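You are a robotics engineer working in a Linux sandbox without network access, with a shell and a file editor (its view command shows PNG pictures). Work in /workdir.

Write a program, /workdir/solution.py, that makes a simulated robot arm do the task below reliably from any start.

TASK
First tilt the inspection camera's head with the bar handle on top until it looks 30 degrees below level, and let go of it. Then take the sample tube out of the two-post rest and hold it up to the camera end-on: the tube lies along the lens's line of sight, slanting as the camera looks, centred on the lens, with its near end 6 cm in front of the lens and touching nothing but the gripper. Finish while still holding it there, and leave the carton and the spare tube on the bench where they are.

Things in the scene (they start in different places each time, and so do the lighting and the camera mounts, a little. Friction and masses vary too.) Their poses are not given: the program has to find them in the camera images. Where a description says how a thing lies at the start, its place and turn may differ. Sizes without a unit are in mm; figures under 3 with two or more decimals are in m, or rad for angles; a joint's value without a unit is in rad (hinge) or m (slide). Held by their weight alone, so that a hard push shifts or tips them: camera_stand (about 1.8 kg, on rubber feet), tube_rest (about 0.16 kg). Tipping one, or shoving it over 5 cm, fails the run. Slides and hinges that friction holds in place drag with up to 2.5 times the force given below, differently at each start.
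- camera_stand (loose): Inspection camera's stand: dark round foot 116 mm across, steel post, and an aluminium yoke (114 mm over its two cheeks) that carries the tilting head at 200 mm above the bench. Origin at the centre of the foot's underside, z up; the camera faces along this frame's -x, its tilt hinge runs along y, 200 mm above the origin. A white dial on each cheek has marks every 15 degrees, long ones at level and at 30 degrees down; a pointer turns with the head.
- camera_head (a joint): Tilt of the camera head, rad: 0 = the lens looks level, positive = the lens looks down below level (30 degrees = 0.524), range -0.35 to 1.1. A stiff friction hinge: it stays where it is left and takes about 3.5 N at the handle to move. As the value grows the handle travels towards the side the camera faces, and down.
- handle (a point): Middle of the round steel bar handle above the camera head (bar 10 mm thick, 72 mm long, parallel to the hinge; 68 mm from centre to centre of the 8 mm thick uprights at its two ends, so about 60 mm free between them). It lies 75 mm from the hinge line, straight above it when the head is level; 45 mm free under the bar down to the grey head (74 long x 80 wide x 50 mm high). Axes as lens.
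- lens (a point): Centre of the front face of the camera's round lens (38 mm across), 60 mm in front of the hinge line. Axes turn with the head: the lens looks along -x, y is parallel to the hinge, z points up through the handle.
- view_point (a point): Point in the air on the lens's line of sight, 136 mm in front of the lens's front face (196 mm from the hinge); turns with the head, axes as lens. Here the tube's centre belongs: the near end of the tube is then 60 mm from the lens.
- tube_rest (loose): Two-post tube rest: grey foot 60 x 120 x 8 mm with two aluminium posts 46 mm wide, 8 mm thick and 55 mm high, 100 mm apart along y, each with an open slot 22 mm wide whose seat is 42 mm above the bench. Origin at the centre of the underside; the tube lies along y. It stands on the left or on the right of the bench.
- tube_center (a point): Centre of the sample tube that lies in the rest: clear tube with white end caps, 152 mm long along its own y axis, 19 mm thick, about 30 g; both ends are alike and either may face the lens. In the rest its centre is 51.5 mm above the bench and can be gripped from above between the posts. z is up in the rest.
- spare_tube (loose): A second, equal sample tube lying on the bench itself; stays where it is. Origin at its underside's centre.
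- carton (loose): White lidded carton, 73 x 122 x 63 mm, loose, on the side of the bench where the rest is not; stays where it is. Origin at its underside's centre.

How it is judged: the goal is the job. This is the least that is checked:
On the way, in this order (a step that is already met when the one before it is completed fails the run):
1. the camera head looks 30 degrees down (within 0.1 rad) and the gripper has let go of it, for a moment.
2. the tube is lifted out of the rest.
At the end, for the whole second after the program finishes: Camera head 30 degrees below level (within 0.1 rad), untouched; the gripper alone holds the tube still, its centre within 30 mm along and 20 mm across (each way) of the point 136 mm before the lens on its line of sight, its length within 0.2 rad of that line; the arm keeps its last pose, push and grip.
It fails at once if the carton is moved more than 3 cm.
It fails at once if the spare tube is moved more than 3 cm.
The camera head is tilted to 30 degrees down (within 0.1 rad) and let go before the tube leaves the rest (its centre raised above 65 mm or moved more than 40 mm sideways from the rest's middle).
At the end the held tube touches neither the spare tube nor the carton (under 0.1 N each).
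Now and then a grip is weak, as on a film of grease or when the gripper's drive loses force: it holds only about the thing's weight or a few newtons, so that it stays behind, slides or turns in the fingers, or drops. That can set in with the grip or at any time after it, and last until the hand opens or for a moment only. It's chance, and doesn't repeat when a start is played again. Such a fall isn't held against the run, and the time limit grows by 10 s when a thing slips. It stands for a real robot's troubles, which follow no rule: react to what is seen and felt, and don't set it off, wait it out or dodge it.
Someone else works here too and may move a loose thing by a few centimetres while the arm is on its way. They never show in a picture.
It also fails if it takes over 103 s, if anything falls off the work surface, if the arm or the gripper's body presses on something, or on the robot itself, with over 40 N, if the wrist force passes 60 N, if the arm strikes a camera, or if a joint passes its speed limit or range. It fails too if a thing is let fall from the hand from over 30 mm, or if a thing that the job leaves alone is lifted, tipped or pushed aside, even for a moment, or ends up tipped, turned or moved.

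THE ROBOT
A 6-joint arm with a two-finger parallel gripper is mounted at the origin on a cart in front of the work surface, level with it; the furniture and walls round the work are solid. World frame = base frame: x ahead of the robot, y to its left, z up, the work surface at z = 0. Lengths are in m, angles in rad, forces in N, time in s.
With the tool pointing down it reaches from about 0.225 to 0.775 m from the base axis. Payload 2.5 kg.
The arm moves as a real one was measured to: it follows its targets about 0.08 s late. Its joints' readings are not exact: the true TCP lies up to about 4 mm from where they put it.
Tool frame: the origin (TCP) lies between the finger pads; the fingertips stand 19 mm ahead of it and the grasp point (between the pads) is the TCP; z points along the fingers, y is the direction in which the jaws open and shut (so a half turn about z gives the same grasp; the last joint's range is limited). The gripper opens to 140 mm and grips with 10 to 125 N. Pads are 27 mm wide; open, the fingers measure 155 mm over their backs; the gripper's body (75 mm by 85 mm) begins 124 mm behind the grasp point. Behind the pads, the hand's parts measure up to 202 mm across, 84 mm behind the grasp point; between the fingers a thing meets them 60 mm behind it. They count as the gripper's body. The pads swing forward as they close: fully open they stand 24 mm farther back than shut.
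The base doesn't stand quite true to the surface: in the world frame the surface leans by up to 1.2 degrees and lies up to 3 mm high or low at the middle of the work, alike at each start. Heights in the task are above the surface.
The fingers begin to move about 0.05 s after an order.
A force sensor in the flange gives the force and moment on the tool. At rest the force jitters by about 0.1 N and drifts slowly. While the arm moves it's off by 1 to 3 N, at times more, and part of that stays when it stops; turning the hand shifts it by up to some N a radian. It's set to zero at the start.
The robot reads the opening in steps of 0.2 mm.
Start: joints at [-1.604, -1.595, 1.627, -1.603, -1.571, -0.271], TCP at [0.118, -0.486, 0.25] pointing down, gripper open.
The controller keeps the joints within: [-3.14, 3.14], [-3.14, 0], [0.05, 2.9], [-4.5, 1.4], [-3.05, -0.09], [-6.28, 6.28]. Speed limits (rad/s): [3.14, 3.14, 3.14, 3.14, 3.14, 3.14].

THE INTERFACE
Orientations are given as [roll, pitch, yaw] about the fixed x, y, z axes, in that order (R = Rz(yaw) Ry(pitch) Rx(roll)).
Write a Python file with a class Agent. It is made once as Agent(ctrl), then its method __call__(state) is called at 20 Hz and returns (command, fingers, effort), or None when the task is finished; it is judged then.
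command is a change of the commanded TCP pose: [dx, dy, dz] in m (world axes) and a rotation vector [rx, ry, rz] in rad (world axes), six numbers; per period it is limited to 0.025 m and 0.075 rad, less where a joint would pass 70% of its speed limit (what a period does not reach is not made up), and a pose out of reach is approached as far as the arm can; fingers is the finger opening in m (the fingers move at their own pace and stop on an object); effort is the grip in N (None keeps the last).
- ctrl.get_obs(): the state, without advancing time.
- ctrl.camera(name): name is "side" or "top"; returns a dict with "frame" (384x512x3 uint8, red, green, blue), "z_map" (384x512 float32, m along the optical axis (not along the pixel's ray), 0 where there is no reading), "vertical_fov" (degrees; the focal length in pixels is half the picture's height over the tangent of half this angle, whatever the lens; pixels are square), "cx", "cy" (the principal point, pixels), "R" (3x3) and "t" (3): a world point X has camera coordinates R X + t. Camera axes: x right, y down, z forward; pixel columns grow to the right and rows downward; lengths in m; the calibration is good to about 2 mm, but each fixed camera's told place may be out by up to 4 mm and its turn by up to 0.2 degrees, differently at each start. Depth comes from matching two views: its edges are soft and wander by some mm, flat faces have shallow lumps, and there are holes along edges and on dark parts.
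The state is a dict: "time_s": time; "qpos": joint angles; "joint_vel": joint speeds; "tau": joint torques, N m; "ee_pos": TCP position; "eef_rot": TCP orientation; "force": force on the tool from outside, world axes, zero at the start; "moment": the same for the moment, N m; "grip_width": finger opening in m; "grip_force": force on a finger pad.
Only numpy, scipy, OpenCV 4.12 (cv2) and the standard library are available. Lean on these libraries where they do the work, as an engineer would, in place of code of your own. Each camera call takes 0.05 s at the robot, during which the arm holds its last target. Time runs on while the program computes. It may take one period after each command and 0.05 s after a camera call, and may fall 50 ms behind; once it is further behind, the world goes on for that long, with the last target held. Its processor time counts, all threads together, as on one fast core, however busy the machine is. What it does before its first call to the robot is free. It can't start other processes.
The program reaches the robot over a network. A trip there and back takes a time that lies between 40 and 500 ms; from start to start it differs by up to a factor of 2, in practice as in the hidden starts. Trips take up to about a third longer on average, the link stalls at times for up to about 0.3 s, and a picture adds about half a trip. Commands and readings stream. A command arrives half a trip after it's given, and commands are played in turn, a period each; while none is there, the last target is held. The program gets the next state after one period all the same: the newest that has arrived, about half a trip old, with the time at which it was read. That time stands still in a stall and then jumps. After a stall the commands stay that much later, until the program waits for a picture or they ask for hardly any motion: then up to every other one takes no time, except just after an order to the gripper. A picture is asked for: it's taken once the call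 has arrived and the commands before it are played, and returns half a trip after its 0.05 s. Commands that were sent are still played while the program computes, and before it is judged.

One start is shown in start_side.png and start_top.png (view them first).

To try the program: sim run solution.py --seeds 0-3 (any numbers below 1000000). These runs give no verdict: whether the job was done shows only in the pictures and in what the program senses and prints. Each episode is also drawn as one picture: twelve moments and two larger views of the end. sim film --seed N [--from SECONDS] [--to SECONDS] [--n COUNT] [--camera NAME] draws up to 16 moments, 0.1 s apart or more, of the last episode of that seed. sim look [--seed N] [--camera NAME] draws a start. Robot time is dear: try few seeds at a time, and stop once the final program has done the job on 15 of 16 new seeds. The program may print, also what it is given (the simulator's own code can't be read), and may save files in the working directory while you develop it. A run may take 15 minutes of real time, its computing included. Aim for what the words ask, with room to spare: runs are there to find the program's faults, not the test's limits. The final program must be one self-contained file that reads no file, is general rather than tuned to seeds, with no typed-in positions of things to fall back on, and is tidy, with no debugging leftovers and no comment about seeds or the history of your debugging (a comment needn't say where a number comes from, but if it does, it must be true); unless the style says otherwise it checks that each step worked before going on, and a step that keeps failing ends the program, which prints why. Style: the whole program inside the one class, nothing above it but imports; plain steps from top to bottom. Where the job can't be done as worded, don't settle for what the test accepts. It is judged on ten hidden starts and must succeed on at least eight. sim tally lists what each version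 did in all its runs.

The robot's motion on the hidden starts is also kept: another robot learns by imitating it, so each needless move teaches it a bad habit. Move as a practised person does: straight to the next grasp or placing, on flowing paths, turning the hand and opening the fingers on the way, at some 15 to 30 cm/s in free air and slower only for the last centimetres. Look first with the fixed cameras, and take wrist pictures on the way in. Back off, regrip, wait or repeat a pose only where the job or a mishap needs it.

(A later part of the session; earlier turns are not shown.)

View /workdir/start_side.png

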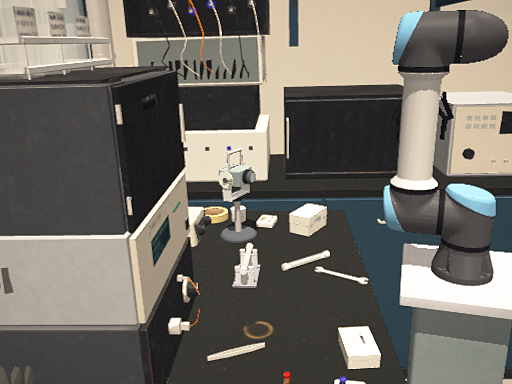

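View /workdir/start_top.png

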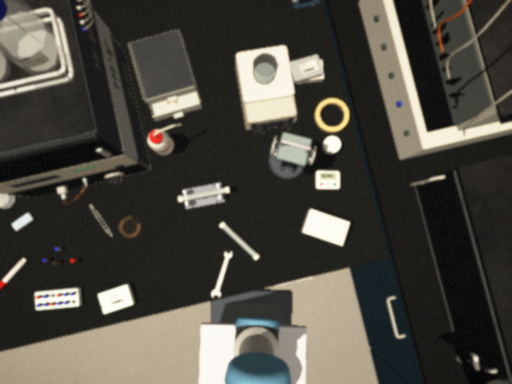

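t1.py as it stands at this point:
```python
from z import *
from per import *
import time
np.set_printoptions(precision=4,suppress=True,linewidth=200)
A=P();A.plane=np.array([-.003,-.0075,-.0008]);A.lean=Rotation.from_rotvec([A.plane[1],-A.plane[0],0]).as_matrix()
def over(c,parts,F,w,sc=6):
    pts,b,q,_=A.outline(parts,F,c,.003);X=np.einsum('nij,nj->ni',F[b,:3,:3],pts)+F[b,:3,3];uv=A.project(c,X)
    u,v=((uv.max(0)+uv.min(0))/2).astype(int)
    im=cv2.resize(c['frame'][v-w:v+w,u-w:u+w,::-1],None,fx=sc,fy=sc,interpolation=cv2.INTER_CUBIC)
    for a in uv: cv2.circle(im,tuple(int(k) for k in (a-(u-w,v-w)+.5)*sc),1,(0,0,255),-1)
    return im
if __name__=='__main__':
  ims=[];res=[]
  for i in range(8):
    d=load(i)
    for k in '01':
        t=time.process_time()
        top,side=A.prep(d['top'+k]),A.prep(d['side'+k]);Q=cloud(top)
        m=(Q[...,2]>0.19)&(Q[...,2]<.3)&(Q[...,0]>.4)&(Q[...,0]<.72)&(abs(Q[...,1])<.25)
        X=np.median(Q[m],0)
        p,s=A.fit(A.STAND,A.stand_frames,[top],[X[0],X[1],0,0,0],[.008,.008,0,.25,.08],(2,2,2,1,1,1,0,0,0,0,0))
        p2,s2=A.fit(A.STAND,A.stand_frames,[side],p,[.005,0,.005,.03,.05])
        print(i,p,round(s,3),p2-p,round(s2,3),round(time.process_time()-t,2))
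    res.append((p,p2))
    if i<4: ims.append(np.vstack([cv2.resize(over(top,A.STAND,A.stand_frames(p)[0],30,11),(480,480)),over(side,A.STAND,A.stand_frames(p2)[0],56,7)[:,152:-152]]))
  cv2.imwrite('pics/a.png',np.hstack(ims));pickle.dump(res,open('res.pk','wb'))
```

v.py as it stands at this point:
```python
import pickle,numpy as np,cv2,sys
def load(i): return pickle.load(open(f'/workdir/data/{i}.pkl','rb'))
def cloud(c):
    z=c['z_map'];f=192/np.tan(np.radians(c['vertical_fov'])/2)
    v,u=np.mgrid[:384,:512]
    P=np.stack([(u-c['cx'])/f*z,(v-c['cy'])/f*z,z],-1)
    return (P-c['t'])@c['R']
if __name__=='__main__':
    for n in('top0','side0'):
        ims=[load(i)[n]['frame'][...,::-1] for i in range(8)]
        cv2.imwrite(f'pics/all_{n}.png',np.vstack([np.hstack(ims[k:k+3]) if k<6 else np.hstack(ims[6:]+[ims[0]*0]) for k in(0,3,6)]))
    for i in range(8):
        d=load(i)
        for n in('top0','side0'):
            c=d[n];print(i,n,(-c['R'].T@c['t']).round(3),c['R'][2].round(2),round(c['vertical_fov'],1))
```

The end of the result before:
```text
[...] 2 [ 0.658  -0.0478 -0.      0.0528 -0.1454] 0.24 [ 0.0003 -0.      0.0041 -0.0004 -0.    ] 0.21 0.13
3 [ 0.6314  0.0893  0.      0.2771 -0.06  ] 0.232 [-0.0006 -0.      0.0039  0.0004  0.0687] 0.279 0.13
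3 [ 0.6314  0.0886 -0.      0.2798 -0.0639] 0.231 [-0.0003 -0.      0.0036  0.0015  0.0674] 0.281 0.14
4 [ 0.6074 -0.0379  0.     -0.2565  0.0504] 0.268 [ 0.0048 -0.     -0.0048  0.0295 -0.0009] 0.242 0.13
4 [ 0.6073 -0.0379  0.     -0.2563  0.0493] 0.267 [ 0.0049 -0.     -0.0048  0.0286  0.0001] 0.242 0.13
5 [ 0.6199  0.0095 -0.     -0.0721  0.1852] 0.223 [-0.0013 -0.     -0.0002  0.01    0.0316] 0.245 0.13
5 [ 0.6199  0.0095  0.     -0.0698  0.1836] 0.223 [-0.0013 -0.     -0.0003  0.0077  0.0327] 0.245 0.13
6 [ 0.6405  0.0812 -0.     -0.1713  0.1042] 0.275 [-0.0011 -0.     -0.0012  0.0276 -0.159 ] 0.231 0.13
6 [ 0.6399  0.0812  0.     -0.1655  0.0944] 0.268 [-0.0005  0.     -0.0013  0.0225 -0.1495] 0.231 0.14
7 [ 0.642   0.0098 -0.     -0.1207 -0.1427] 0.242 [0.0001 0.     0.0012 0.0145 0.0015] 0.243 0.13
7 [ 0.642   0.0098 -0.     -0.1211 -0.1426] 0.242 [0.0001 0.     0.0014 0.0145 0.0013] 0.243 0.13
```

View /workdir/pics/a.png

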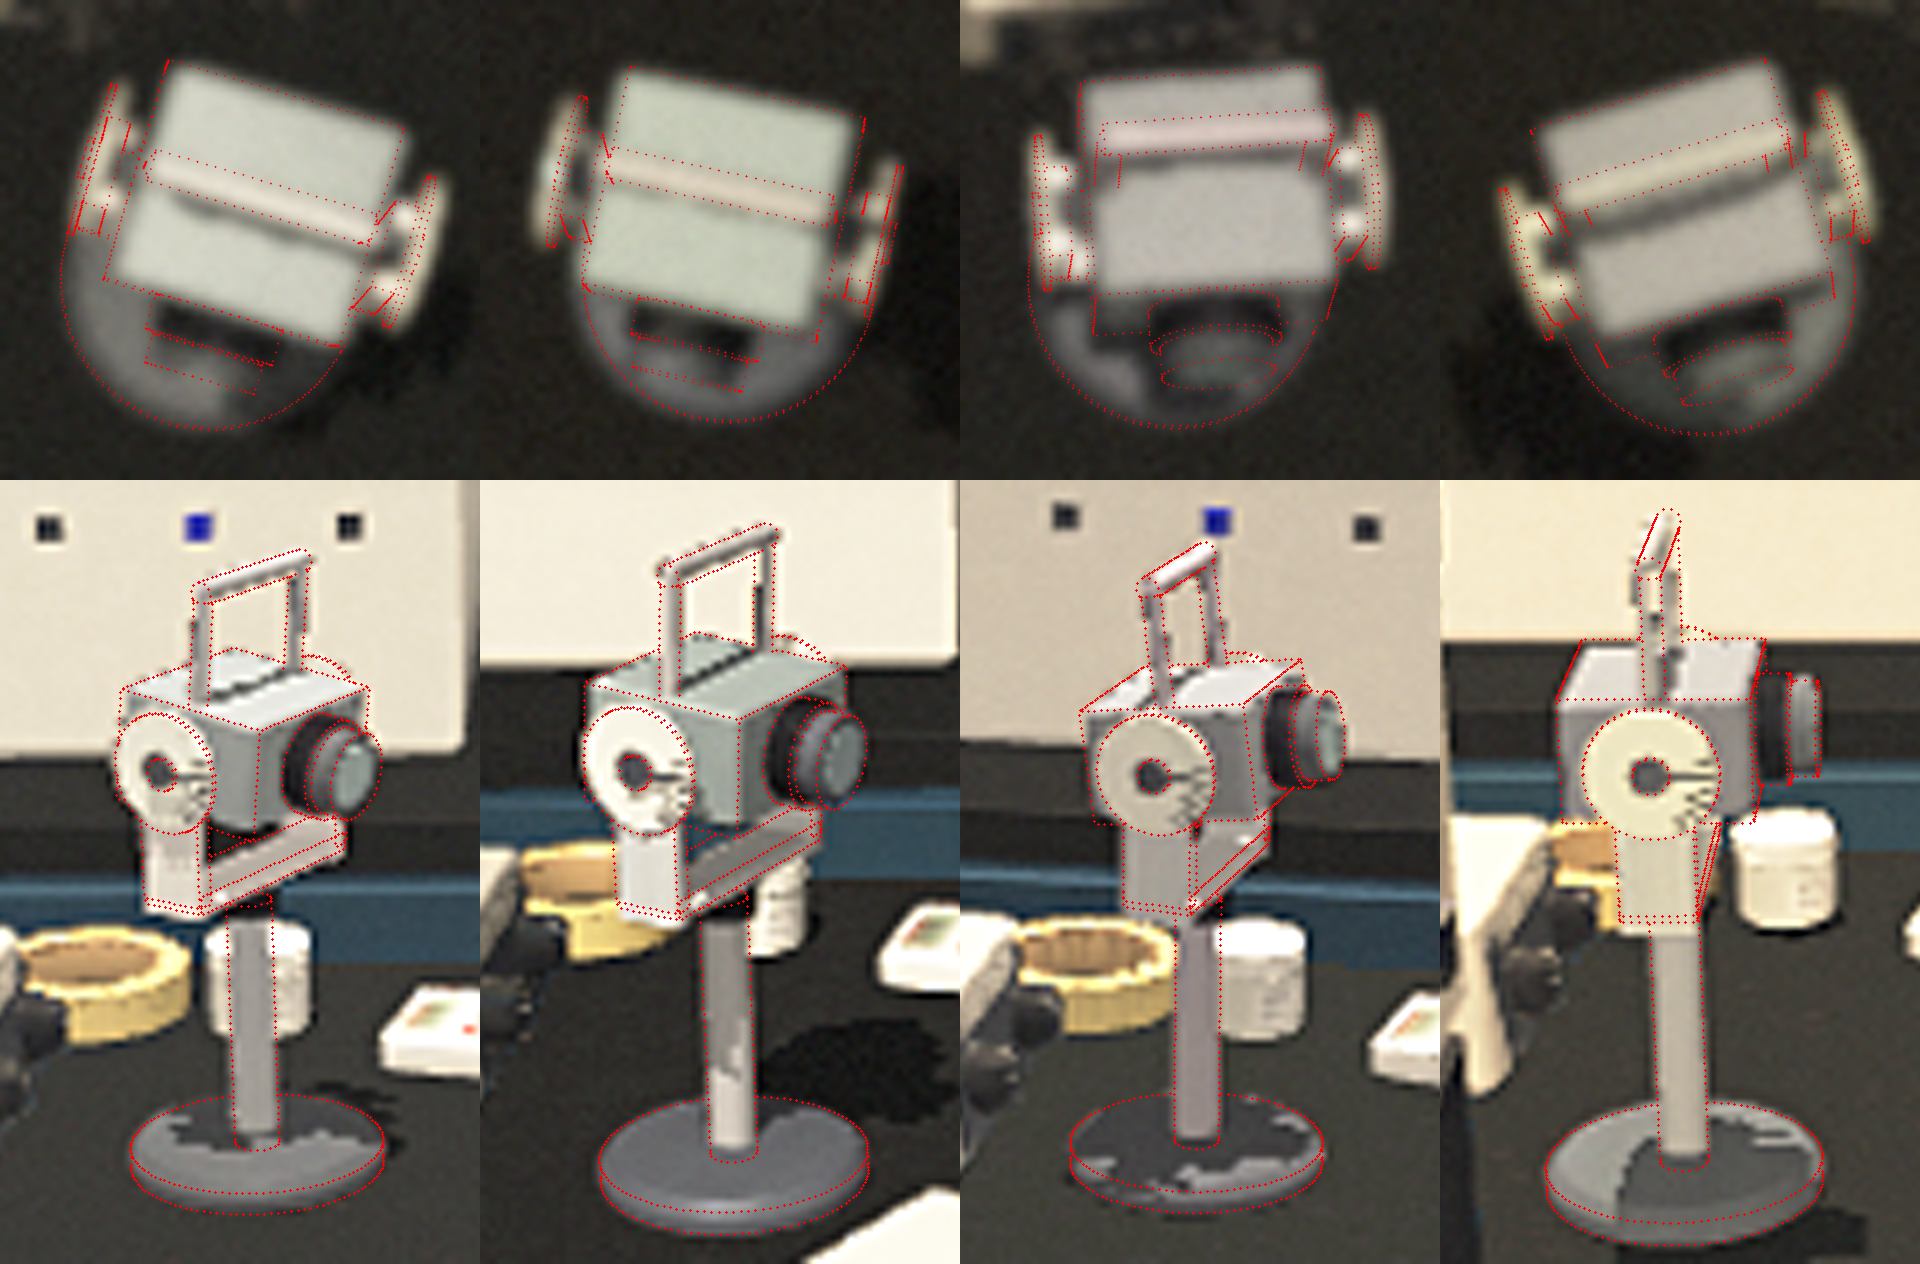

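```bash
cd /workdir; cat > t2.py <<'E'
from t1 import *
def stand(g):
    return [((0,0,g['fz']),(g['fr'],g['fr'],g['fh']),2,0),((0,0,g['pz']/2+5),(g['pr'],g['pr'],g['pz']/2-5),2,0),
      ((0,0,g['yz']+g['yh']),(g['cx'],g['cy']+3,g['yh']),None,0)]+[a for s in(1,-1) for a in[
      ((0,s*g['cy'],(g['yz']+200)/2),(g['cx'],3,(200-g['yz'])/2),None,0),((0,s*g['dy'],200),(g['dr'],1,g['dr']),1,0),((0,s*(g['dy']+2),200),(g['hr'],1,g['hr']),1,0),((0,s*34,48),(4,4,24),2,1)]]+[
      ((g['hx0'],0,0),(g['hx'],g['hy'],g['hz']),None,1),((-37-g['cl'],0,0),(g['cl'],g['cr'],g['cr']),0,1),((-55,0,0),(5,19,19),0,1),((0,0,75),(5,36,5),1,1)]
g=dict(fz=7,fr=57,fh=5,pz=128,pr=10,yz=138,yh=4,cx=15,cy=51,dy=55,dr=26,hr=7,hx0=0,hx=37,hy=40,hz=25,cl=6,cr=22)
res=pickle.load(open('res.pk','rb'))
D=[(A.prep(load(i)['top0']),A.prep(load(i)['side0'])) for i in range(8)]
res=[list(r) for r in res]
for it in range(4):
    S=stand(g)
    for r,(top,side) in zip(res,D):
        r[1],s2=A.fit(S,A.stand_frames,[side],r[1],[.002,0,.002,.02,.04],(1,1,0,0,0,0));r[0][4]=r[1][4]
        r[0],s=A.fit(S,A.stand_frames,[top],r[0],[.002,.002,0,.02,0],(1,1,0,0,0,0))
        if it==3:print(r[0],r[1]-r[0],s,s2)
    def tot(g):
        S=stand(g);return sum(A.score(c,A.outline(S,A.stand_frames(p)[0],c,.004),A.stand_frames(p),0)[0] for r,cs in zip(res,D) for p,c in zip(r,cs))
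    for k in g:
        v=[g[k]+d for d in(-1,0,1)];g[k]=v[np.argmax([tot({**g,k:x}) for x in v])]
    print(g)
E
OMP_NUM_THREADS=1 python3 t2.py
cat > t3.py <<'E'
from t1 import *
px={0:(162,195),1:(314,202),2:(152,220),3:(333,204),4:(162,232),5:(355,240),6:(305,215),7:(195,193)}
ims=[]
for i,(u,v) in px.items():
    d=load(i);top,side=A.prep(d['top0']),A.prep(d['side0']);Q=cloud(top)[v-25:v+25,u-28:u+28].reshape(-1,3);Q=Q[(Q[:,2]>.025)&(Q[:,2]<.07)];X=Q.mean(0)
    e=np.linalg.eigh(np.cov(Q[:,:2].T))[1][:,1];yaw=np.arctan(-e[0]/e[1])
    p,s=A.fit(A.REST,A.rest_frames,[top],[X[0],X[1],0,yaw,0],[.006,.006,0,.1,.003])
    p2,s2=A.fit(A.REST,A.rest_frames,[side],p,[.005,0,.005,.03,.0])
    print(i,p,round(s,3),p2-p,round(s2,3))
    if i in(0,1,4,5): ims.append(np.vstack([cv2.resize(over(top,A.REST,A.rest_frames(p)[0],30,11),(480,480)),cv2.resize(over(side,A.REST,A.rest_frames(p2)[0],36,9),(480,480))]))
cv2.imwrite('pics/a.png',np.hstack(ims))
E
python3 t3.py
```

View /workdir/pics/a.png

```text
{'fz': 8, 'fr': 57, 'fh': 4, 'pz': 129, 'pr': 10, 'yz': 137, 'yh': 3, 'cx': 15, 'cy': 51, 'dy': 56, 'dr': 26, 'hr': 8, 'hx0': 0, 'hx': 36, 'hy': 39, 'hz': 25, 'cl': 6, 'cr': 22}
{'fz': 7, 'fr': 57, 'fh': 4, 'pz': 129, 'pr': 10, 'yz': 136, 'yh': 2, 'cx': 15, 'cy': 52, 'dy': 57, 'dr': 26, 'hr': 9, 'hx0': 0, 'hx': 36, 'hy': 39, 'hz': 25, 'cl': 6, 'cr': 22}
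{'fz': 7, 'fr': 57, 'fh': 4, 'pz': 130, 'pr': 10, 'yz': 135, 'yh': 2, 'cx': 14, 'cy': 53, 'dy': 58, 'dr': 26, 'hr': 9, 'hx0': 0, 'hx': 36, 'hy': 39, 'hz': 25, 'cl': 6, 'cr': 22}
[ 0.643  -0.0546  0.     -0.2912  0.133 ] [-0.0044  0.0015 -0.0074  0.0328  0.    ] 0.31465125 0.27319318
[ 0.6207  0.0411 -0.     -0.2445  0.0798] [ 0.0028 -0.002  -0.0071  0.0397 -0.    ] 0.317219 0.30361766
[ 0.6582 -0.0484 -0.      0.0622 -0.1446] [ 0.0001  0.0005  0.004  -0.0005 -0.    ] 0.263725 0.22971529
[ 0.6343  0.0871 -0.      0.2763  0.0072] [-0.0032  0.0015  0.0042  0.0075  0.    ] 0.2573504 0.29457855
[ 0.6074 -0.0382  0.     -0.2545  0.0613] [ 0.0048  0.0003 -0.0039  0.0495 -0.    ] 0.3046801 0.25505456
[ 0.6208  0.0096  0.     -0.0651  0.2213] [-0.0023 -0.0001  0.0005  0.0185  0.    ] 0.25529656 0.2581591
[ 0.6388  0.0837  0.     -0.1721 -0.0462] [ 0.0008 -0.0024 -0.001   0.0547  0.    ] 0.29366964 0.2434043
[ 0.6419  0.0079 -0.     -0.1314 -0.1407] [-0.0001  0.0019  0.0016  0.04    0.    ] 0.27167648 0.25117964
{'fz': 7, 'fr': 57, 'fh': 4, 'pz': 130, 'pr': 10, 'yz': 135, 'yh': 1, 'cx': 14, 'cy': 53, 'dy': 59, 'dr': 26, 'hr': 9, 'hx0': 0, 'hx': 36, 'hy': 39, 'hz': 25, 'cl': 6, 'cr': 22}
0 [ 0.5404  0.3162 -0.      0.218  -0.0065] 0.326 [-0.0039 -0.     -0.0046 -0.0047  0.    ] 0.352
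1 [ 0.4983 -0.154  -0.     -0.1527  0.0017] 0.315 [ 0.0033 -0.     -0.0066 -0.0113  0.    ] 0.363
2 [ 0.4463  0.3293 -0.      0.0097  0.0082] 0.316 [ 0.0012  0.      0.0007 -0.0062 -0.    ] 0.329
3 [ 0.4735 -0.2178 -0.     -0.0472 -0.    ] 0.31 [-0.      0.      0.0053 -0.0093  0.    ] 0.351
4 [ 0.4448  0.2952 -0.      0.8143 -0.0016] 0.31 [ 0.0045 -0.     -0.0012  0.0018  0.    ] 0.296
5 [ 0.3889 -0.289  -0.      0.4444  0.0027] 0.286 [-0.0021 -0.      0.0009  0.0071 -0.    ] 0.335
6 [ 0.4517 -0.1544  0.      0.6404  0.0009] 0.313 [-0.0001 -0.      0.0029  0.0083  0.    ] 0.279
7 [ 0.5386  0.1968  0.     -0.4041  0.005 ] 0.302 [0.0012 0.     0.0011 0.0002 0.    ] 0.285
```

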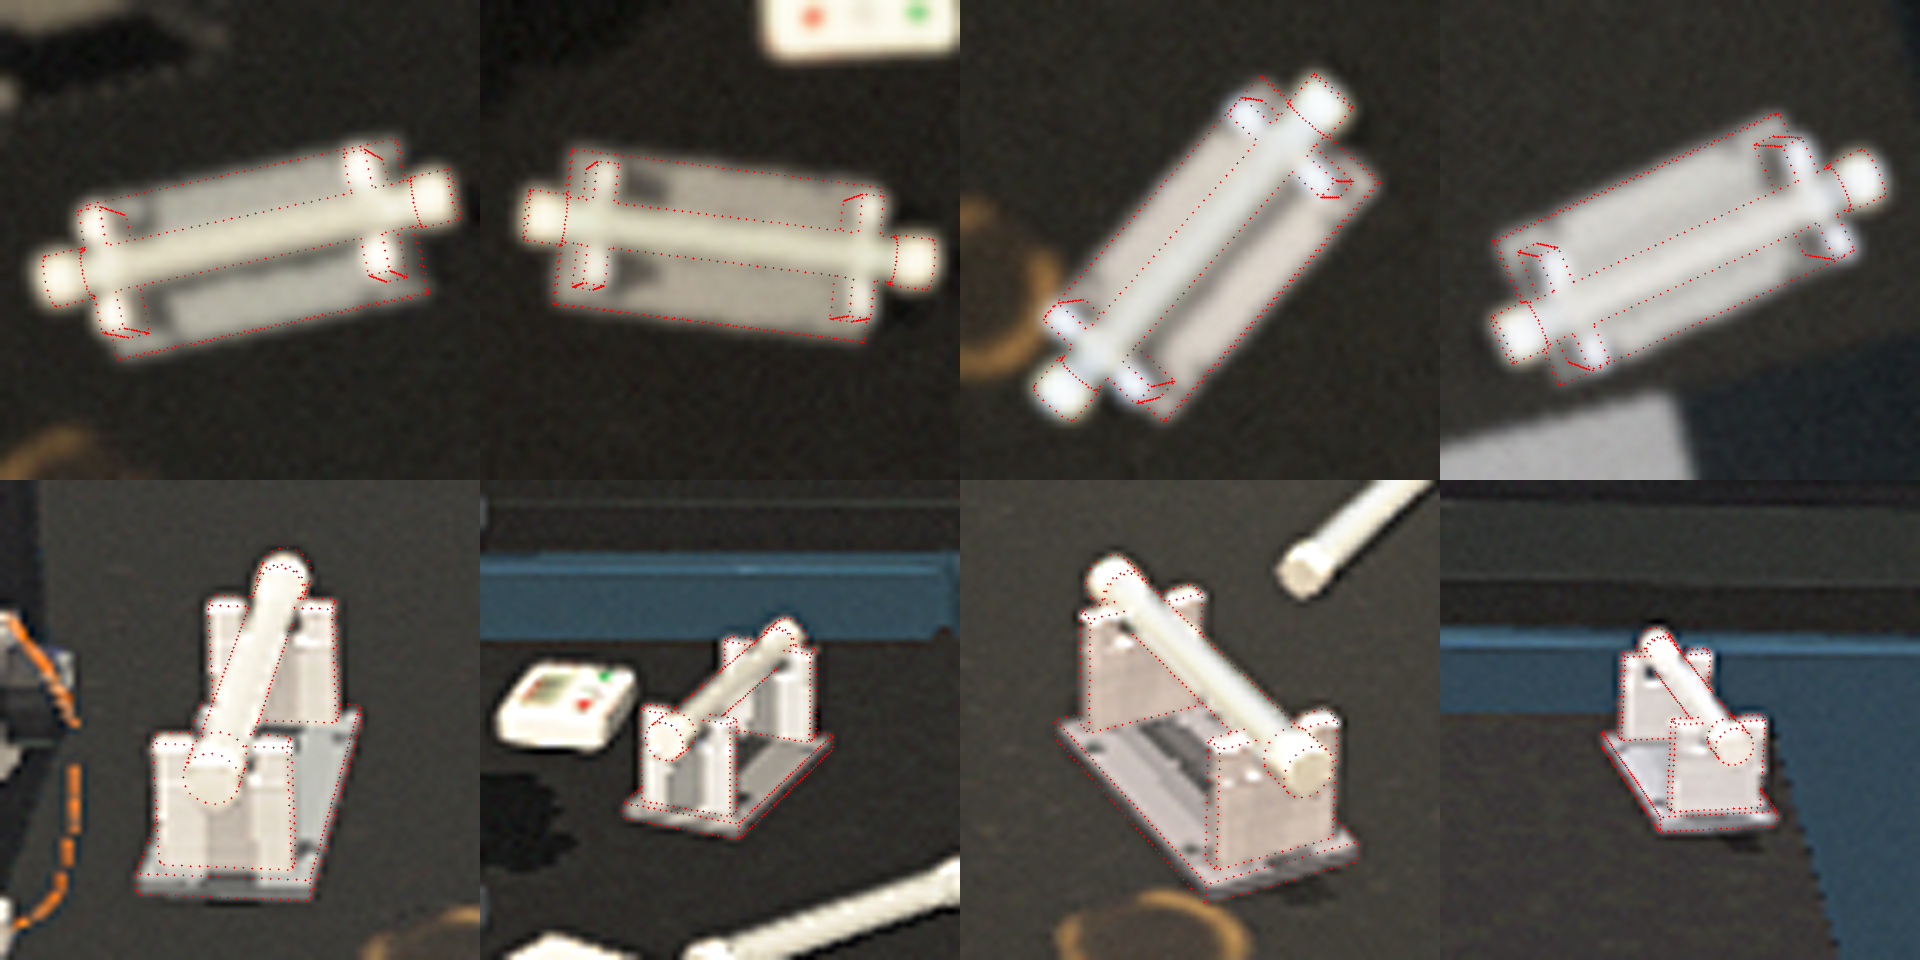

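```bash
cd /workdir; cat > solution.py <<'E'
import cv2
import numpy as np
from scipy.spatial.transform import Rotation


class Agent:
    """Tilts the inspection camera 30 degrees down, then holds the sample tube end-on before its lens."""

    PERIOD = 0.05
    GOAL_TILT = np.radians(30)
    HINGE_HEIGHT, HANDLE_RADIUS, VIEW_DISTANCE, SEAT_HEIGHT = 0.200, 0.075, 0.196, 0.0515
    OPENING = 0.055
    UP = np.array([0.0, 0.0, 1.0])

    # Shapes, in mm: (centre, half sizes, axis of a cylinder or None for a box, index of the frame it is fixed in).
    STAND = [((0, 0, 7), (57, 57, 4), 2, 0),                                        # foot
             ((0, 0, 70), (10, 10, 59), 2, 0),                                      # post
             ((0, 0, 139), (15, 54, 3), None, 0),                                   # yoke
             ((0, 51, 168), (15, 3, 32), None, 0), ((0, -51, 168), (15, 3, 32), None, 0),
             ((0, 55, 200), (26, 1, 26), 1, 0), ((0, -55, 200), (26, 1, 26), 1, 0),  # dials
             ((0, 57, 200), (8, 1, 8), 1, 0), ((0, -57, 200), (8, 1, 8), 1, 0),
             ((0, 0, 0), (36, 39, 25), None, 1),                                    # head
             ((-43, 0, 0), (6, 22, 22), 0, 1), ((-55, 0, 0), (5, 19, 19), 0, 1),    # lens
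             ((0, 34, 48), (4, 4, 24), 2, 1), ((0, -34, 48), (4, 4, 24), 2, 1),     # handle
             ((0, 0, 75), (5, 36, 5), 1, 1)]
    TUBE = [((0, 0, 0), (8.5, 62, 8.5), 1, 1),
            ((0, 69, 0), (9.5, 7, 9.5), 1, 1), ((0, -69, 0), (9.5, 7, 9.5), 1, 1)]
    REST = [((0, 0, 4), (30, 60, 4), None, 0),
            ((0, 50, 31.5), (23, 4, 23.5), None, 0), ((0, -50, 31.5), (23, 4, 23.5), None, 0)]

    def __init__(self, ctrl):
        self.ctrl = ctrl
        self.rng = np.random.default_rng(0)
        self.camera_shift = {"top": np.zeros(3), "side": np.zeros(3)}
        self.fingers, self.effort = 0.14, 40.0
        self.steps = self.job()

    def __call__(self, state):
        self.state = state
        try:
            return next(self.steps, None)
        except RuntimeError as reason:
            print("Giving up:", reason)
            return None

    # ---------------------------------------------------------------- the job

    def job(self):
        self.pose = self.measured_pose()
        self.survey()
        yield from self.tilt_head()
        yield from self.take_tube()
        yield from self.present_tube()

    def survey(self):
        top, side = self.look("top"), self.look("side")
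        self.find_bench(top, side)
        self.find_stand(top, side)
        self.find_rest(top)
        print("stand", self.stand.round(4), "rest", self.rest.round(4), self.camera_shift)

    def tilt_head(self):
        above = self.backed_off(self.handle_pose(self.stand[4]), 0.05)
        self.fingers = self.OPENING
        yield from self.move(above, via=[above[:3, 3] + 0.06 * self.UP])
        self.track_stand(self.look("side"))
        grasp = self.handle_pose(self.stand[4])
        yield from self.move(grasp, via=[self.backed_off(grasp, 0.04)[:3, 3]], speed=0.10)
        width = yield from self.close(0.010, 60.0)
        print("handle", width)
        hinge = self.stand_frames(self.stand)[0, 1]
        turn, start = self.GOAL_TILT - self.stand[4], np.linalg.inv(hinge) @ self.pose
        for share in self.progress(0.4 + abs(turn) / 0.5):
            yield self.command(hinge @ self.frame(turn=(0, -turn * share, 0)) @ start)
        yield from self.release()
        self.stand[4] = self.GOAL_TILT
        self.track_stand(self.look("side"))

    def take_tube(self):
        grasp = self.tube_grasp(self.rest_frames(self.rest)[0, 1])
        above = self.backed_off(grasp, 0.06)
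        yield from self.move(above, via=[self.backed_off(self.pose, 0.12)[:3, 3], self.backed_off(above, 0.12)[:3, 3]])
        self.track_rest(self.look("side"))
        grasp = self.tube_grasp(self.rest_frames(self.rest)[0, 1])
        yield from self.move(grasp, via=[self.backed_off(grasp, 0.045)[:3, 3]], speed=0.12)
        width = yield from self.close(0.019, 40.0)
        print("tube", width)

    def present_tube(self):
        goal = self.view_pose()
        yield from self.move(goal, via=[self.pose[:3, 3] + 0.07 * self.UP, self.pose[:3, 3] + 0.12 * self.UP,
                                        goal[:3, 3] + 0.07 * self.UP], turn_from=0.12)
        self.track_stand(self.look("side"))
        self.look("top")

    # ---------------------------------------------------------------- hand poses

    @staticmethod
    def frame(place=(0, 0, 0), turn=(0, 0, 0)):
        """Homogeneous transform(s) from place(s) and rotation vector(s)."""
        place, turn = np.broadcast_arrays(np.asarray(place, float), np.asarray(turn, float))
        T = np.zeros(place.shape[:-1] + (4, 4))
        T[..., :3, :3], T[..., :3, 3], T[..., 3, 3] = Rotation.from_rotvec(turn.copy()).as_matrix(), place, 1
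        return T

    def backed_off(self, pose, distance):
        return pose @ self.frame((0, 0, -distance))

    def hand_pose(self, place, jaws, fingers, like):
        """Tool pose with the given jaw and finger directions; of its two half turns, the one nearer to `like`."""
        jaws = jaws * (1 if jaws @ like[:3, 1] >= 0 else -1)
        pose = self.frame(place)
        pose[:3, :3] = np.c_[np.cross(jaws, fingers), jaws, fingers]
        return pose

    def handle_pose(self, tilt):
        head = self.stand_frames(self.stand)[0, 1]
        bar = head[:3, 3] + self.HANDLE_RADIUS * head[:3, 2]
        axes = head @ self.frame(turn=(0, min(tilt, 0), 0))
        return self.hand_pose(bar, axes[:3, 0], -axes[:3, 2], self.pose)

    def tube_grasp(self, tube):
        """Grasp at the tube's middle, leaning about the tube no more than tall things nearby demand."""
        options = []
        for lean in (0, 0.15, -0.15, 0.3, -0.3, 0.45, -0.45):
            axes = tube @ self.frame(turn=(0, lean, 0))
            pose = self.hand_pose(tube[:3, 3], axes[:3, 0], -axes[:3, 2], self.pose)
            options.append((min(self.clearance(pose), 0.025), pose))
        return max(options, key=lambda option: option[0])[1]

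    def clearance(self, pose):
        local = (self.tall_things - pose[:3, 3]) @ pose[:3, :3]
        local = local[(local[:, 2] < 0) & (local[:, 2] > -0.48)]
        radius = np.interp(-local[:, 2], (0, 0.08, 0.15, 0.25), (0.04, 0.085, 0.085, 0.065))
        gaps = np.hypot(local[:, 0], local[:, 1]) - radius
        return np.sort(np.r_[gaps, np.ones(4)])[3]

    def view_pose(self):
        head = self.stand_frames(self.stand)[0, 1]
        return self.hand_pose(head[:3, 3] - self.VIEW_DISTANCE * head[:3, 0], head[:3, 1], -head[:3, 2], self.pose)

    # ---------------------------------------------------------------- motion

    def measured_pose(self):
        return self.frame(self.state["ee_pos"], Rotation.from_euler("xyz", self.state["eef_rot"]).as_rotvec())

    def command(self, pose):
        turn = Rotation.from_matrix(pose[:3, :3] @ self.pose[:3, :3].T).as_rotvec()
        change = np.r_[pose[:3, 3] - self.pose[:3, 3], turn]
        self.pose = pose
        return change, self.fingers, self.effort

    def progress(self, duration, ramp=0.45):
        """Share of a move that is done after each period: speed up, cruise, slow down."""
        count = max(2, int(np.ceil(duration / self.PERIOD)))
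        time = (np.arange(count) + 0.5) * self.PERIOD
        speed = np.sin(np.pi / 2 * np.minimum(np.minimum(time, time[::-1]) / min(ramp, duration / 2), 1)) ** 2
        return np.cumsum(speed) / speed.sum()

    def move(self, goal, via=(), speed=0.27, turn_from=0.0):
        """One flowing move along the Bezier curve shaped by `via`, turning the hand on the way."""
        start = self.pose
        curve = np.array([start[:3, 3], *via, goal[:3, 3]])[:, None]
        s = np.linspace(0, 1, 200)[:, None]
        while len(curve) > 1:
            curve = (1 - s) * curve[:-1] + s * curve[1:]
        arc = np.r_[0, np.cumsum(np.linalg.norm(np.diff(curve[0], axis=0), axis=1))]
        turn = Rotation.from_matrix(goal[:3, :3] @ start[:3, :3].T).as_rotvec()
        duration = 0.45 + max(arc[-1] / speed, np.linalg.norm(turn) / (1 - turn_from) / 0.85)
        for share in self.progress(duration):
            turned = np.clip((share - turn_from) / (1 - turn_from), 0, 1)
            pose = self.frame(turn=turn * turned * turned * (3 - 2 * turned)) @ start
            pose[:3, 3] = [np.interp(share * arc[-1], arc, line) for line in curve[0].T]
            yield self.command(pose)

    def close(self, thickness, effort):
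        """Shuts the fingers and returns the opening at which they came to rest."""
        self.fingers, self.effort = 0.0, effort
        last = self.state
        for _ in range(50):
            yield self.command(self.pose)
            now = self.state
            if now["time_s"] - last["time_s"] > 0.09:
                if now["grip_width"] < thickness + 0.012 and abs(now["grip_width"] - last["grip_width"]) < 0.0005:
                    break
                last = now
        return self.state["grip_width"]

    def release(self):
        self.fingers = self.OPENING
        for _ in range(6):
            yield self.command(self.pose)

    # ---------------------------------------------------------------- finding things

    def find_bench(self, top, side):
        """The bench's plane z = a x + b y + c, from both depth maps."""
        planes = []
        for view in (top, side):
            points = self.cloud(view)[::2, ::2].reshape(-1, 3)
            points = points[self.in_reach(points) & (np.abs(points[:, 2]) < 0.03)]
            rows, near = np.c_[points[:, :2], np.ones(len(points))], np.ones(len(points), bool)
            for limit in (0.012, 0.008, 0.006, 0.006):
                plane = np.linalg.lstsq(rows[near], points[near, 2], rcond=None)[0]
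                near = np.abs(rows @ plane - points[:, 2]) < limit
            planes.append(plane)
        self.plane = np.mean(planes, axis=0)
        # Depth has a bias of some mm, while the bench is known to lie within 3 mm of z = 0 at its middle.
        level = rows[near].mean(axis=0) @ self.plane
        self.plane[2] += np.clip(0.5 * level, -0.003, 0.003) - level
        self.bench_turn = self.frame(turn=(self.plane[1], -self.plane[0], 0))
        points = self.cloud(top).reshape(-1, 3)
        self.tall_things = points[(self.height(points) > 0.09) & (np.hypot(*points[:, :2].T) > 0.25)][::2]

    def find_stand(self, top, side):
        """Finds the stand from above, reads its tilt from the side, and makes the two cameras agree on it."""
        points = self.cloud(top)[::2, ::2].reshape(-1, 3)
        places = points[self.in_reach(points) & (np.abs(self.height(points) - 0.24) < 0.04)]
        stand, match = self.search(self.STAND, self.stand_frames, top, places, np.arange(-0.9, 0.91, 0.15))
        seen, _ = self.fit(self.STAND, self.stand_frames, [side], stand * (1, 1, 1, 1, 0), (0.005, 0, 0.005, 0.02, 0.15))
        stand[4] = seen[4]
        self.stand, match = self.fit(self.STAND, self.stand_frames, [top], stand, (0.002, 0.002, 0, 0.02, 0))
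        seen, side_match = self.fit(self.STAND, self.stand_frames, [side], np.r_[seen[0], self.stand[1], seen[2:]],
                                    (0.002, 0, 0.002, 0.02, 0.02))
        if min(match, side_match) < 0.15:
            raise RuntimeError("the camera stand is not to be seen")
        self.side_yaw_error = seen[3] - self.stand[3]
        self.camera_shift["top"][0] = (seen[0] - self.stand[0]) / 2
        self.stand[0] += self.camera_shift["top"][0]
        self.camera_shift["side"] = self.stand[:3] - seen[:3]
        for name, view in (("top", top), ("side", side)):
            view["eye"] = view["eye"] + self.camera_shift[name]

    def find_rest(self, top):
        points = self.cloud(top)[::2, ::2].reshape(-1, 3)
        bright = top["image"][::2, ::2].mean(axis=2).ravel() > 0.6
        places = points[self.in_reach(points) & bright & (np.abs(self.height(points) - 0.055) < 0.025)]
        self.rest, match = self.search(self.REST + self.TUBE, self.rest_frames, top, places, np.arange(-1.5, 1.6, 0.15))
        if match < 0.22:
            raise RuntimeError("the tube rest is not to be seen")

    def track_stand(self, side):
        old = self.stand
        self.stand, match = self.track(self.STAND, self.stand_frames, side, old, 0.08)
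        print("track stand", (self.stand - old).round(4), round(self.stand[4], 3), match)

    def track_rest(self, side):
        old = self.rest
        self.rest, match = self.track(self.REST + self.TUBE, self.rest_frames, side, old, 0.002)
        print("track rest", (self.rest - old).round(4), match)

    def track(self, parts, frames, view, known, joint_spread):
        grid = np.mgrid[-0.06:0.061:0.005, -0.06:0.061:0.01].reshape(2, -1).T
        return self.search(parts, frames, view, known[:2] + grid, known[3] + np.arange(-0.3, 0.31, 0.15),
                           known[4], joint_spread)

    def in_reach(self, points):
        distance = np.hypot(points[..., 0], points[..., 1])
        return (distance > 0.26) & (distance < 0.78) & (points[..., 0] > 0.15)

    def height(self, points):
        return points[..., 2] - points[..., :2] @ self.plane[:2] - self.plane[2]

    def on_bench(self, poses):
        T = self.bench_turn @ self.frame(turn=poses[:, 3:4] * self.UP)
        T[:, :3, 3] = poses[:, :3]
        T[:, 2, 3] += poses[:, :2] @ self.plane[:2] + self.plane[2]
        return T

    def stand_frames(self, poses):
        """(x, y, height, yaw, tilt) -> frames of the stand and of its head."""
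        poses = np.atleast_2d(poses)
        base = self.on_bench(poses)
        return np.stack([base, base @ self.frame((0, 0, self.HINGE_HEIGHT), poses[:, 4:] * (0, -1, 0))], axis=1)

    def rest_frames(self, poses):
        """(x, y, height, yaw, the tube's shift along its length) -> frames of the rest and of the tube in it."""
        poses = np.atleast_2d(poses)
        base = self.on_bench(poses)
        return np.stack([base, base @ self.frame(poses[:, 4:] * (0, 1, 0) + self.SEAT_HEIGHT * self.UP)], axis=1)

    # ---------------------------------------------------------------- matching shapes to pictures

    def look(self, name):
        shot = self.ctrl.camera(name)
        focal = shot["frame"].shape[0] / 2 / np.tan(np.radians(shot["vertical_fov"]) / 2)
        image = np.sqrt(shot["frame"].astype(np.float32) / 255)
        smooth = cv2.GaussianBlur(image, (0, 0), 0.6)
        gx, gy = cv2.Sobel(smooth, -1, 1, 0, scale=1 / 8), cv2.Sobel(smooth, -1, 0, 1, scale=1 / 8)
        # Colour structure tensor, levelled so that faint edges count nearly as much as strong ones.
        tensor = cv2.merge([cv2.transform(term, np.ones((1, 3))) for term in (gx * gx, 2 * gx * gy, gy * gy)])
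        tensor /= ((np.sqrt(tensor[..., 0] + tensor[..., 2]) + 0.08) ** 2)[..., None]
        lens = np.array([[focal, 0, shot["cx"]], [0, focal, shot["cy"]], [0, 0, 1]])
        return {"image": image, "depth": shot["z_map"], "to_pixels": lens @ shot["R"],
                "eye": -shot["R"].T @ shot["t"] + self.camera_shift[name],
                "edges": [tensor] + [cv2.GaussianBlur(tensor, (0, 0), blur) for blur in (1, 2)]}

    def cloud(self, view):
        """World point of each pixel; NaN where there is no depth."""
        row, column = np.indices(view["depth"].shape)
        rays = np.dstack([column, row, np.ones_like(row)]) @ np.linalg.inv(view["to_pixels"]).T
        return view["eye"] + rays * np.where(view["depth"] > 0, view["depth"], np.nan)[..., None]

    def project(self, view, points):
        pixels = (points - view["eye"]) @ view["to_pixels"].T
        return pixels[..., :2] / pixels[..., 2:]

    def outline(self, parts, frames, view, step=0.006):
        """Points on the parts' visible edges, and the weights that pick out image edges running the same way."""
        axes, lines = np.eye(3), []
        for centre, half, axis, body in parts:
            centre, half = np.array(centre) / 1000, np.array(half) / 1000
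            if axis is None:
                straight = [(k, (a * axes[k - 1] + b * axes[k - 2]) * half)
                            for k in range(3) for a in (-1, 1) for b in (-1, 1)]
            else:
                radius = half[axis - 1]
                flank = np.cross(axes[axis], (view["eye"] - frames[body, :3, 3]) @ frames[body, :3, :3] - centre)
                straight = [(axis, side * radius * flank / np.linalg.norm(flank)) for side in (-1, 1)]
                angle = np.linspace(0, 2 * np.pi, max(8, int(2 * np.pi * radius / step)), endpoint=False)[:, None]
                ring = np.cos(angle) * axes[axis - 1] + np.sin(angle) * axes[axis - 2]
                lines += [(centre + radius * ring + end * half * axes[axis], np.cross(ring, axes[axis]), body)
                          for end in (-1, 1)]
            for k, offset in straight:
                count = max(1, round(2 * half[k] / step))
                along = (2 * np.arange(count)[:, None] + 1) / count - 1
                lines.append((centre + offset + along * half * axes[k], np.tile(axes[k], (count, 1)), body))
        points, tangents = (np.concatenate([line[k] for line in lines]) for k in (0, 1))
        bodies = np.concatenate([np.full(len(line[0]), line[2]) for line in lines])
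        turns = frames[bodies, :3, :3]
        world = np.einsum("nij,nj->ni", turns, points) + frames[bodies, :3, 3]
        seen = ~self.hidden(parts, frames, view, world)
        ahead = world + 0.001 * np.einsum("nij,nj->ni", turns, tangents)
        du, dv = (self.project(view, ahead[seen]) - self.project(view, world[seen])).T
        length = np.hypot(du, dv) + 1e-9
        across, along = np.c_[dv * dv, -du * dv, du * du], np.c_[du * du, du * dv, dv * dv]
        weights = (across - 0.4 * along) / length[:, None] / length.sum()
        slots = np.zeros((seen.sum(), len(frames), 4), np.float32)
        slots[np.arange(len(slots)), bodies[seen]] = np.c_[points[seen], np.ones(len(slots))]
        return slots.reshape(len(slots), -1), weights.ravel().astype(np.float32)

    def hidden(self, parts, frames, view, points):
        """Which points have one of the parts between them and the camera."""
        hidden = np.zeros(len(points), bool)
        for centre, half, axis, body in parts:
            origin = (points - frames[body, :3, 3]) @ frames[body, :3, :3] - np.array(centre) / 1000
            ray = (view["eye"] - points) @ frames[body, :3, :3] + 1e-9
            half = np.array(half) / 1000 - 0.0003
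            crossings = np.array([(-half - origin) / ray, (half - origin) / ray])
            enter, leave = crossings.min(axis=0).max(axis=1), crossings.max(axis=0).min(axis=1)
            if axis is not None:
                origin, ray = np.delete(origin, axis, 1), np.delete(ray, axis, 1)
                a, b, c = (ray * ray).sum(1), (origin * ray).sum(1), (origin * origin).sum(1) - half[axis - 1] ** 2
                root = np.sqrt(np.maximum(b * b - a * c, 0))
                enter, leave = np.maximum(enter, (-b - root) / a), np.minimum(leave, (-b + root) / a)
            hidden |= (leave > enter) & (leave > 0)
        return hidden

    def match(self, view, outline, frames, blur):
        """How well the outline lies on the picture's edges, for each of many sets of frames."""
        slots, weights = outline
        camera = view["to_pixels"] @ np.c_[np.eye(3), -view["eye"]]
        rows = (camera @ frames).astype(np.float32).transpose(0, 2, 1, 3).reshape(3 * len(frames), -1)
        u, v, w = (rows @ slots.T).reshape(len(frames), 3, -1).transpose(1, 0, 2)
        return cv2.remap(view["edges"][blur], u / w, v / w, cv2.INTER_LINEAR).reshape(len(frames), -1) @ weights

    def fit(self, parts, frames, views, pose, spread):
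        """Refines a pose by the cross-entropy method, from blurred edges to sharp ones. Returns it with its match."""
        covariance = np.diag(np.square(spread))
        for turn, blur in enumerate((2, 2, 1, 1, 1, 0, 0, 0, 0)):
            if turn % 5 == 0:
                outlines = [self.outline(parts, frames(pose)[0], view) for view in views]
            poses = self.rng.multivariate_normal(pose, covariance, 200)
            tried = frames(poses)
            matches = np.mean([self.match(view, edge, tried, blur) for view, edge in zip(views, outlines)], axis=0)
            best = poses[np.argsort(-matches)[:16]]
            pose, covariance = best.mean(axis=0), 0.25 * covariance + np.cov(best.T)
        return pose, float(matches.max())

    def search(self, parts, frames, view, places, yaws, joint=0.0, joint_spread=0.003):
        """Tries a thing at every place and yaw, and refines the most promising poses."""
        if len(places) == 0:
            return np.zeros(5), 0.0
        found = []
        for yaw in yaws:
            poses = np.c_[places[:, :2], np.tile((0, yaw, joint), (len(places), 1))]
            outline = self.outline(parts, frames(np.median(poses, axis=0))[0], view, 0.012)
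            matches = self.match(view, outline, frames(poses), 1)
            found.append((matches.max(), poses[matches.argmax()]))
        found.sort(key=lambda item: -item[0])
        return max((self.fit(parts, frames, [view], pose, (0.004, 0.004, 0, 0.06, joint_spread))
                    for _, pose in found[:2]), key=lambda result: result[1])
E
cat > wrap.txt <<'E'


import pickle, os, time
Base = Agent
class Agent(Base):
    def __init__(s, ctrl):
        os.makedirs('/workdir/log', exist_ok=True)
        s.n = len(os.listdir('/workdir/log')); s.f = open(f'/workdir/log/{s.n}.pk', 'wb')
        print('log', s.n)
        class C:
            def camera(_, name):
                r = ctrl.camera(name); pickle.dump(('cam', name, r, ctrl.get_obs(), s.pose), s.f); s.f.flush(); return r
            def get_obs(_): return ctrl.get_obs()
        super().__init__(C())
    def __call__(s, st):
        t = time.process_time()
        r = super().__call__(st)
        pickle.dump(('st', st, s.pose, s.fingers, time.process_time() - t), s.f); s.f.flush()
        return r
E
cat > off.py <<'E'
from v import *
import solution,time
np.set_printoptions(precision=4,suppress=True,linewidth=200)
class C:
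    def __init__(s,d): s.d=d
    def camera(s,n): return s.d[n+'0']
if __name__=='__main__':
  for i in range(8):
    d=load(i);a=solution.Agent(C(d));a.state=d['st'];a.pose=a.measured_pose()
    t=time.process_time();a.survey();t1=time.process_time()
    s=a.look('side');a.track_stand(s);t2=time.process_time();a.track_rest(s);t3=time.process_time()
    g=a.tube_grasp(a.rest_frames(a.rest)[0,1]);print(g[:3,2],a.clearance(g),t1-t,t2-t1,t3-t2,time.process_time()-t3)
E
OMP_NUM_THREADS=1 OPENBLAS_NUM_THREADS=1 python3 off.py
```

```text
stand [ 0.6405 -0.0531 -0.     -0.2855  0.1298] rest [ 0.538   0.3161  0.      0.2176 -0.0065] {'top': array([-0.0022,  0.    ,  0.    ]), 'side': array([0.0022, 0.    , 0.008 ])}
track stand [ 0.0001 -0.0003  0.      0.0141  0.0004] 0.13 0.2734931409358978
track rest [ 0.0022 -0.0035 -0.     -0.0035 -0.0059] 0.35879620909690857
[ 0.4189  0.0867 -0.9039] 0.03662574059955892 0.421714544 0.09416753999999994 0.03495959900000001 0.009843329000000067
stand [ 0.622   0.0404  0.     -0.2444  0.0622] rest [ 0.2221  0.5853  0.      0.111  -0.0037] {'top': array([0.0017, 0.    , 0.    ]), 'side': array([-0.0017, -0.    ,  0.0097])}
track stand [-0.0001  0.0003  0.      0.0187  0.0016] 0.064 0.3026801645755768
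track rest [ 0.0433 -0.0776  0.     -0.0416 -0.0026] 0.07194482535123825
[-0.0017 -0.0048 -1.    ] 0.20101349908207994 0.39067432300000005 0.09359896900000009 0.05003055099999987 0.00952809599999993
stand [ 0.6577 -0.0482 -0.      0.0549 -0.1363] rest [ 0.4466  0.3288 -0.      0.0092  0.0081] {'top': array([0.0003, 0.    , 0.    ]), 'side': array([-0.0003,  0.    , -0.001 ])}
track stand [-0.0001  0.0001  0.     -0.0004  0.0002] -0.136 0.22606055438518524
track rest [-0.0006  0.0039  0.      0.0018 -0.0132] 0.3326236605644226
[-0.0057 -0.0099 -0.9999] 0.06808275342850421 0.396607889 0.09941287899999995 0.035402727999999994 0.009579895000000116
stand [ 0.6322  0.0888 -0.      0.2978  0.0147] rest [ 0.4724 -0.2171 -0.     -0.0476  0.0002] {'top': array([-0.0011,  0.    ,  0.    ]), 'side': array([ 0.0011, -0.    ,  0.0001])}
track stand [ 0.0002 -0.0003  0.     -0.0135  0.    ] 0.015 0.2894195318222046
track rest [ 0.003  -0.0045  0.     -0.0062 -0.0074] 0.3561202585697174
[-0.0046 -0.0077 -1.    ] 0.13629474083863113 0.3985376569999999 0.09002220300000019 0.035183636000000185 0.010100201999999836
stand [ 0.6095 -0.0376  0.     -0.2553  0.0602] rest [ 0.4471  0.2951  0.      0.8147 -0.0016] {'top': array([0.0025, 0.    , 0.    ]), 'side': array([-0.0025,  0.    ,  0.0045])}
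track stand [ 0.0001 -0.0002  0.      0.0366  0.002 ] 0.062 0.2566012144088745
track rest [ 0.0006 -0.0034  0.      0.0043 -0.001 ] 0.29564350843429565
[-0.006  -0.0065 -1.    ] 0.07430298996203887 0.40709443999999984 0.10508395799999981 0.03681402200000017 0.0104670480000002
stand [ 0.6196  0.0091  0.     -0.0668  0.2148] rest [0.2151 0.5809 0.     0.1301 0.0023] {'top': array([-0.0007,  0.    ,  0.    ]), 'side': array([ 0.0007, -0.    ,  0.0057])}
track stand [-0.0001  0.0002  0.      0.0049 -0.0009] 0.214 0.2581002116203308
track rest [ 0.0483 -0.073  -0.     -0.0695 -0.0089] 0.0931798443198204
[-0.0016 -0.0088 -1.    ] 0.1952892258565617 0.470043027 0.12006179600000033 0.058881801999999706 0.011941382000000278
stand [ 0.6388  0.0824 -0.     -0.1601 -0.0475] rest [ 0.2158  0.5828 -0.      0.1169  0.0048] {'top': array([0.0005, 0.    , 0.    ]), 'side': array([-0.0005, -0.    ,  0.0042])}
track stand [ 0.     -0.      0.      0.0217 -0.0005] -0.048 0.24354806542396545
track rest [ 0.0496 -0.0711  0.     -0.1527 -0.0022] 0.03978971764445305
[-0.0023 -0.0085 -1.    ] 0.1931986227273646 0.4151813149999999 0.10060697499999982 0.05137863500000073 0.009664153999999314
stand [ 0.6425  0.0093  0.     -0.124  -0.1431] rest [ 0.5387  0.1968  0.     -0.4026  0.0051] {'top': array([0.0002, 0.    , 0.    ]), 'side': array([-0.0002, -0.    ,  0.0003])}
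track stand [ 0.0001 -0.0002  0.      0.0187 -0.0009] -0.144 0.2539900541305542
track rest [ 0.001  -0.0002 -0.     -0.0032 -0.0005] 0.28358542919158936
[-0.0006 -0.0061 -1.    ] 0.06256474280480355 0.4048986550000002 0.09765455899999953 0.034356359000000225 0.01018664999999963
```

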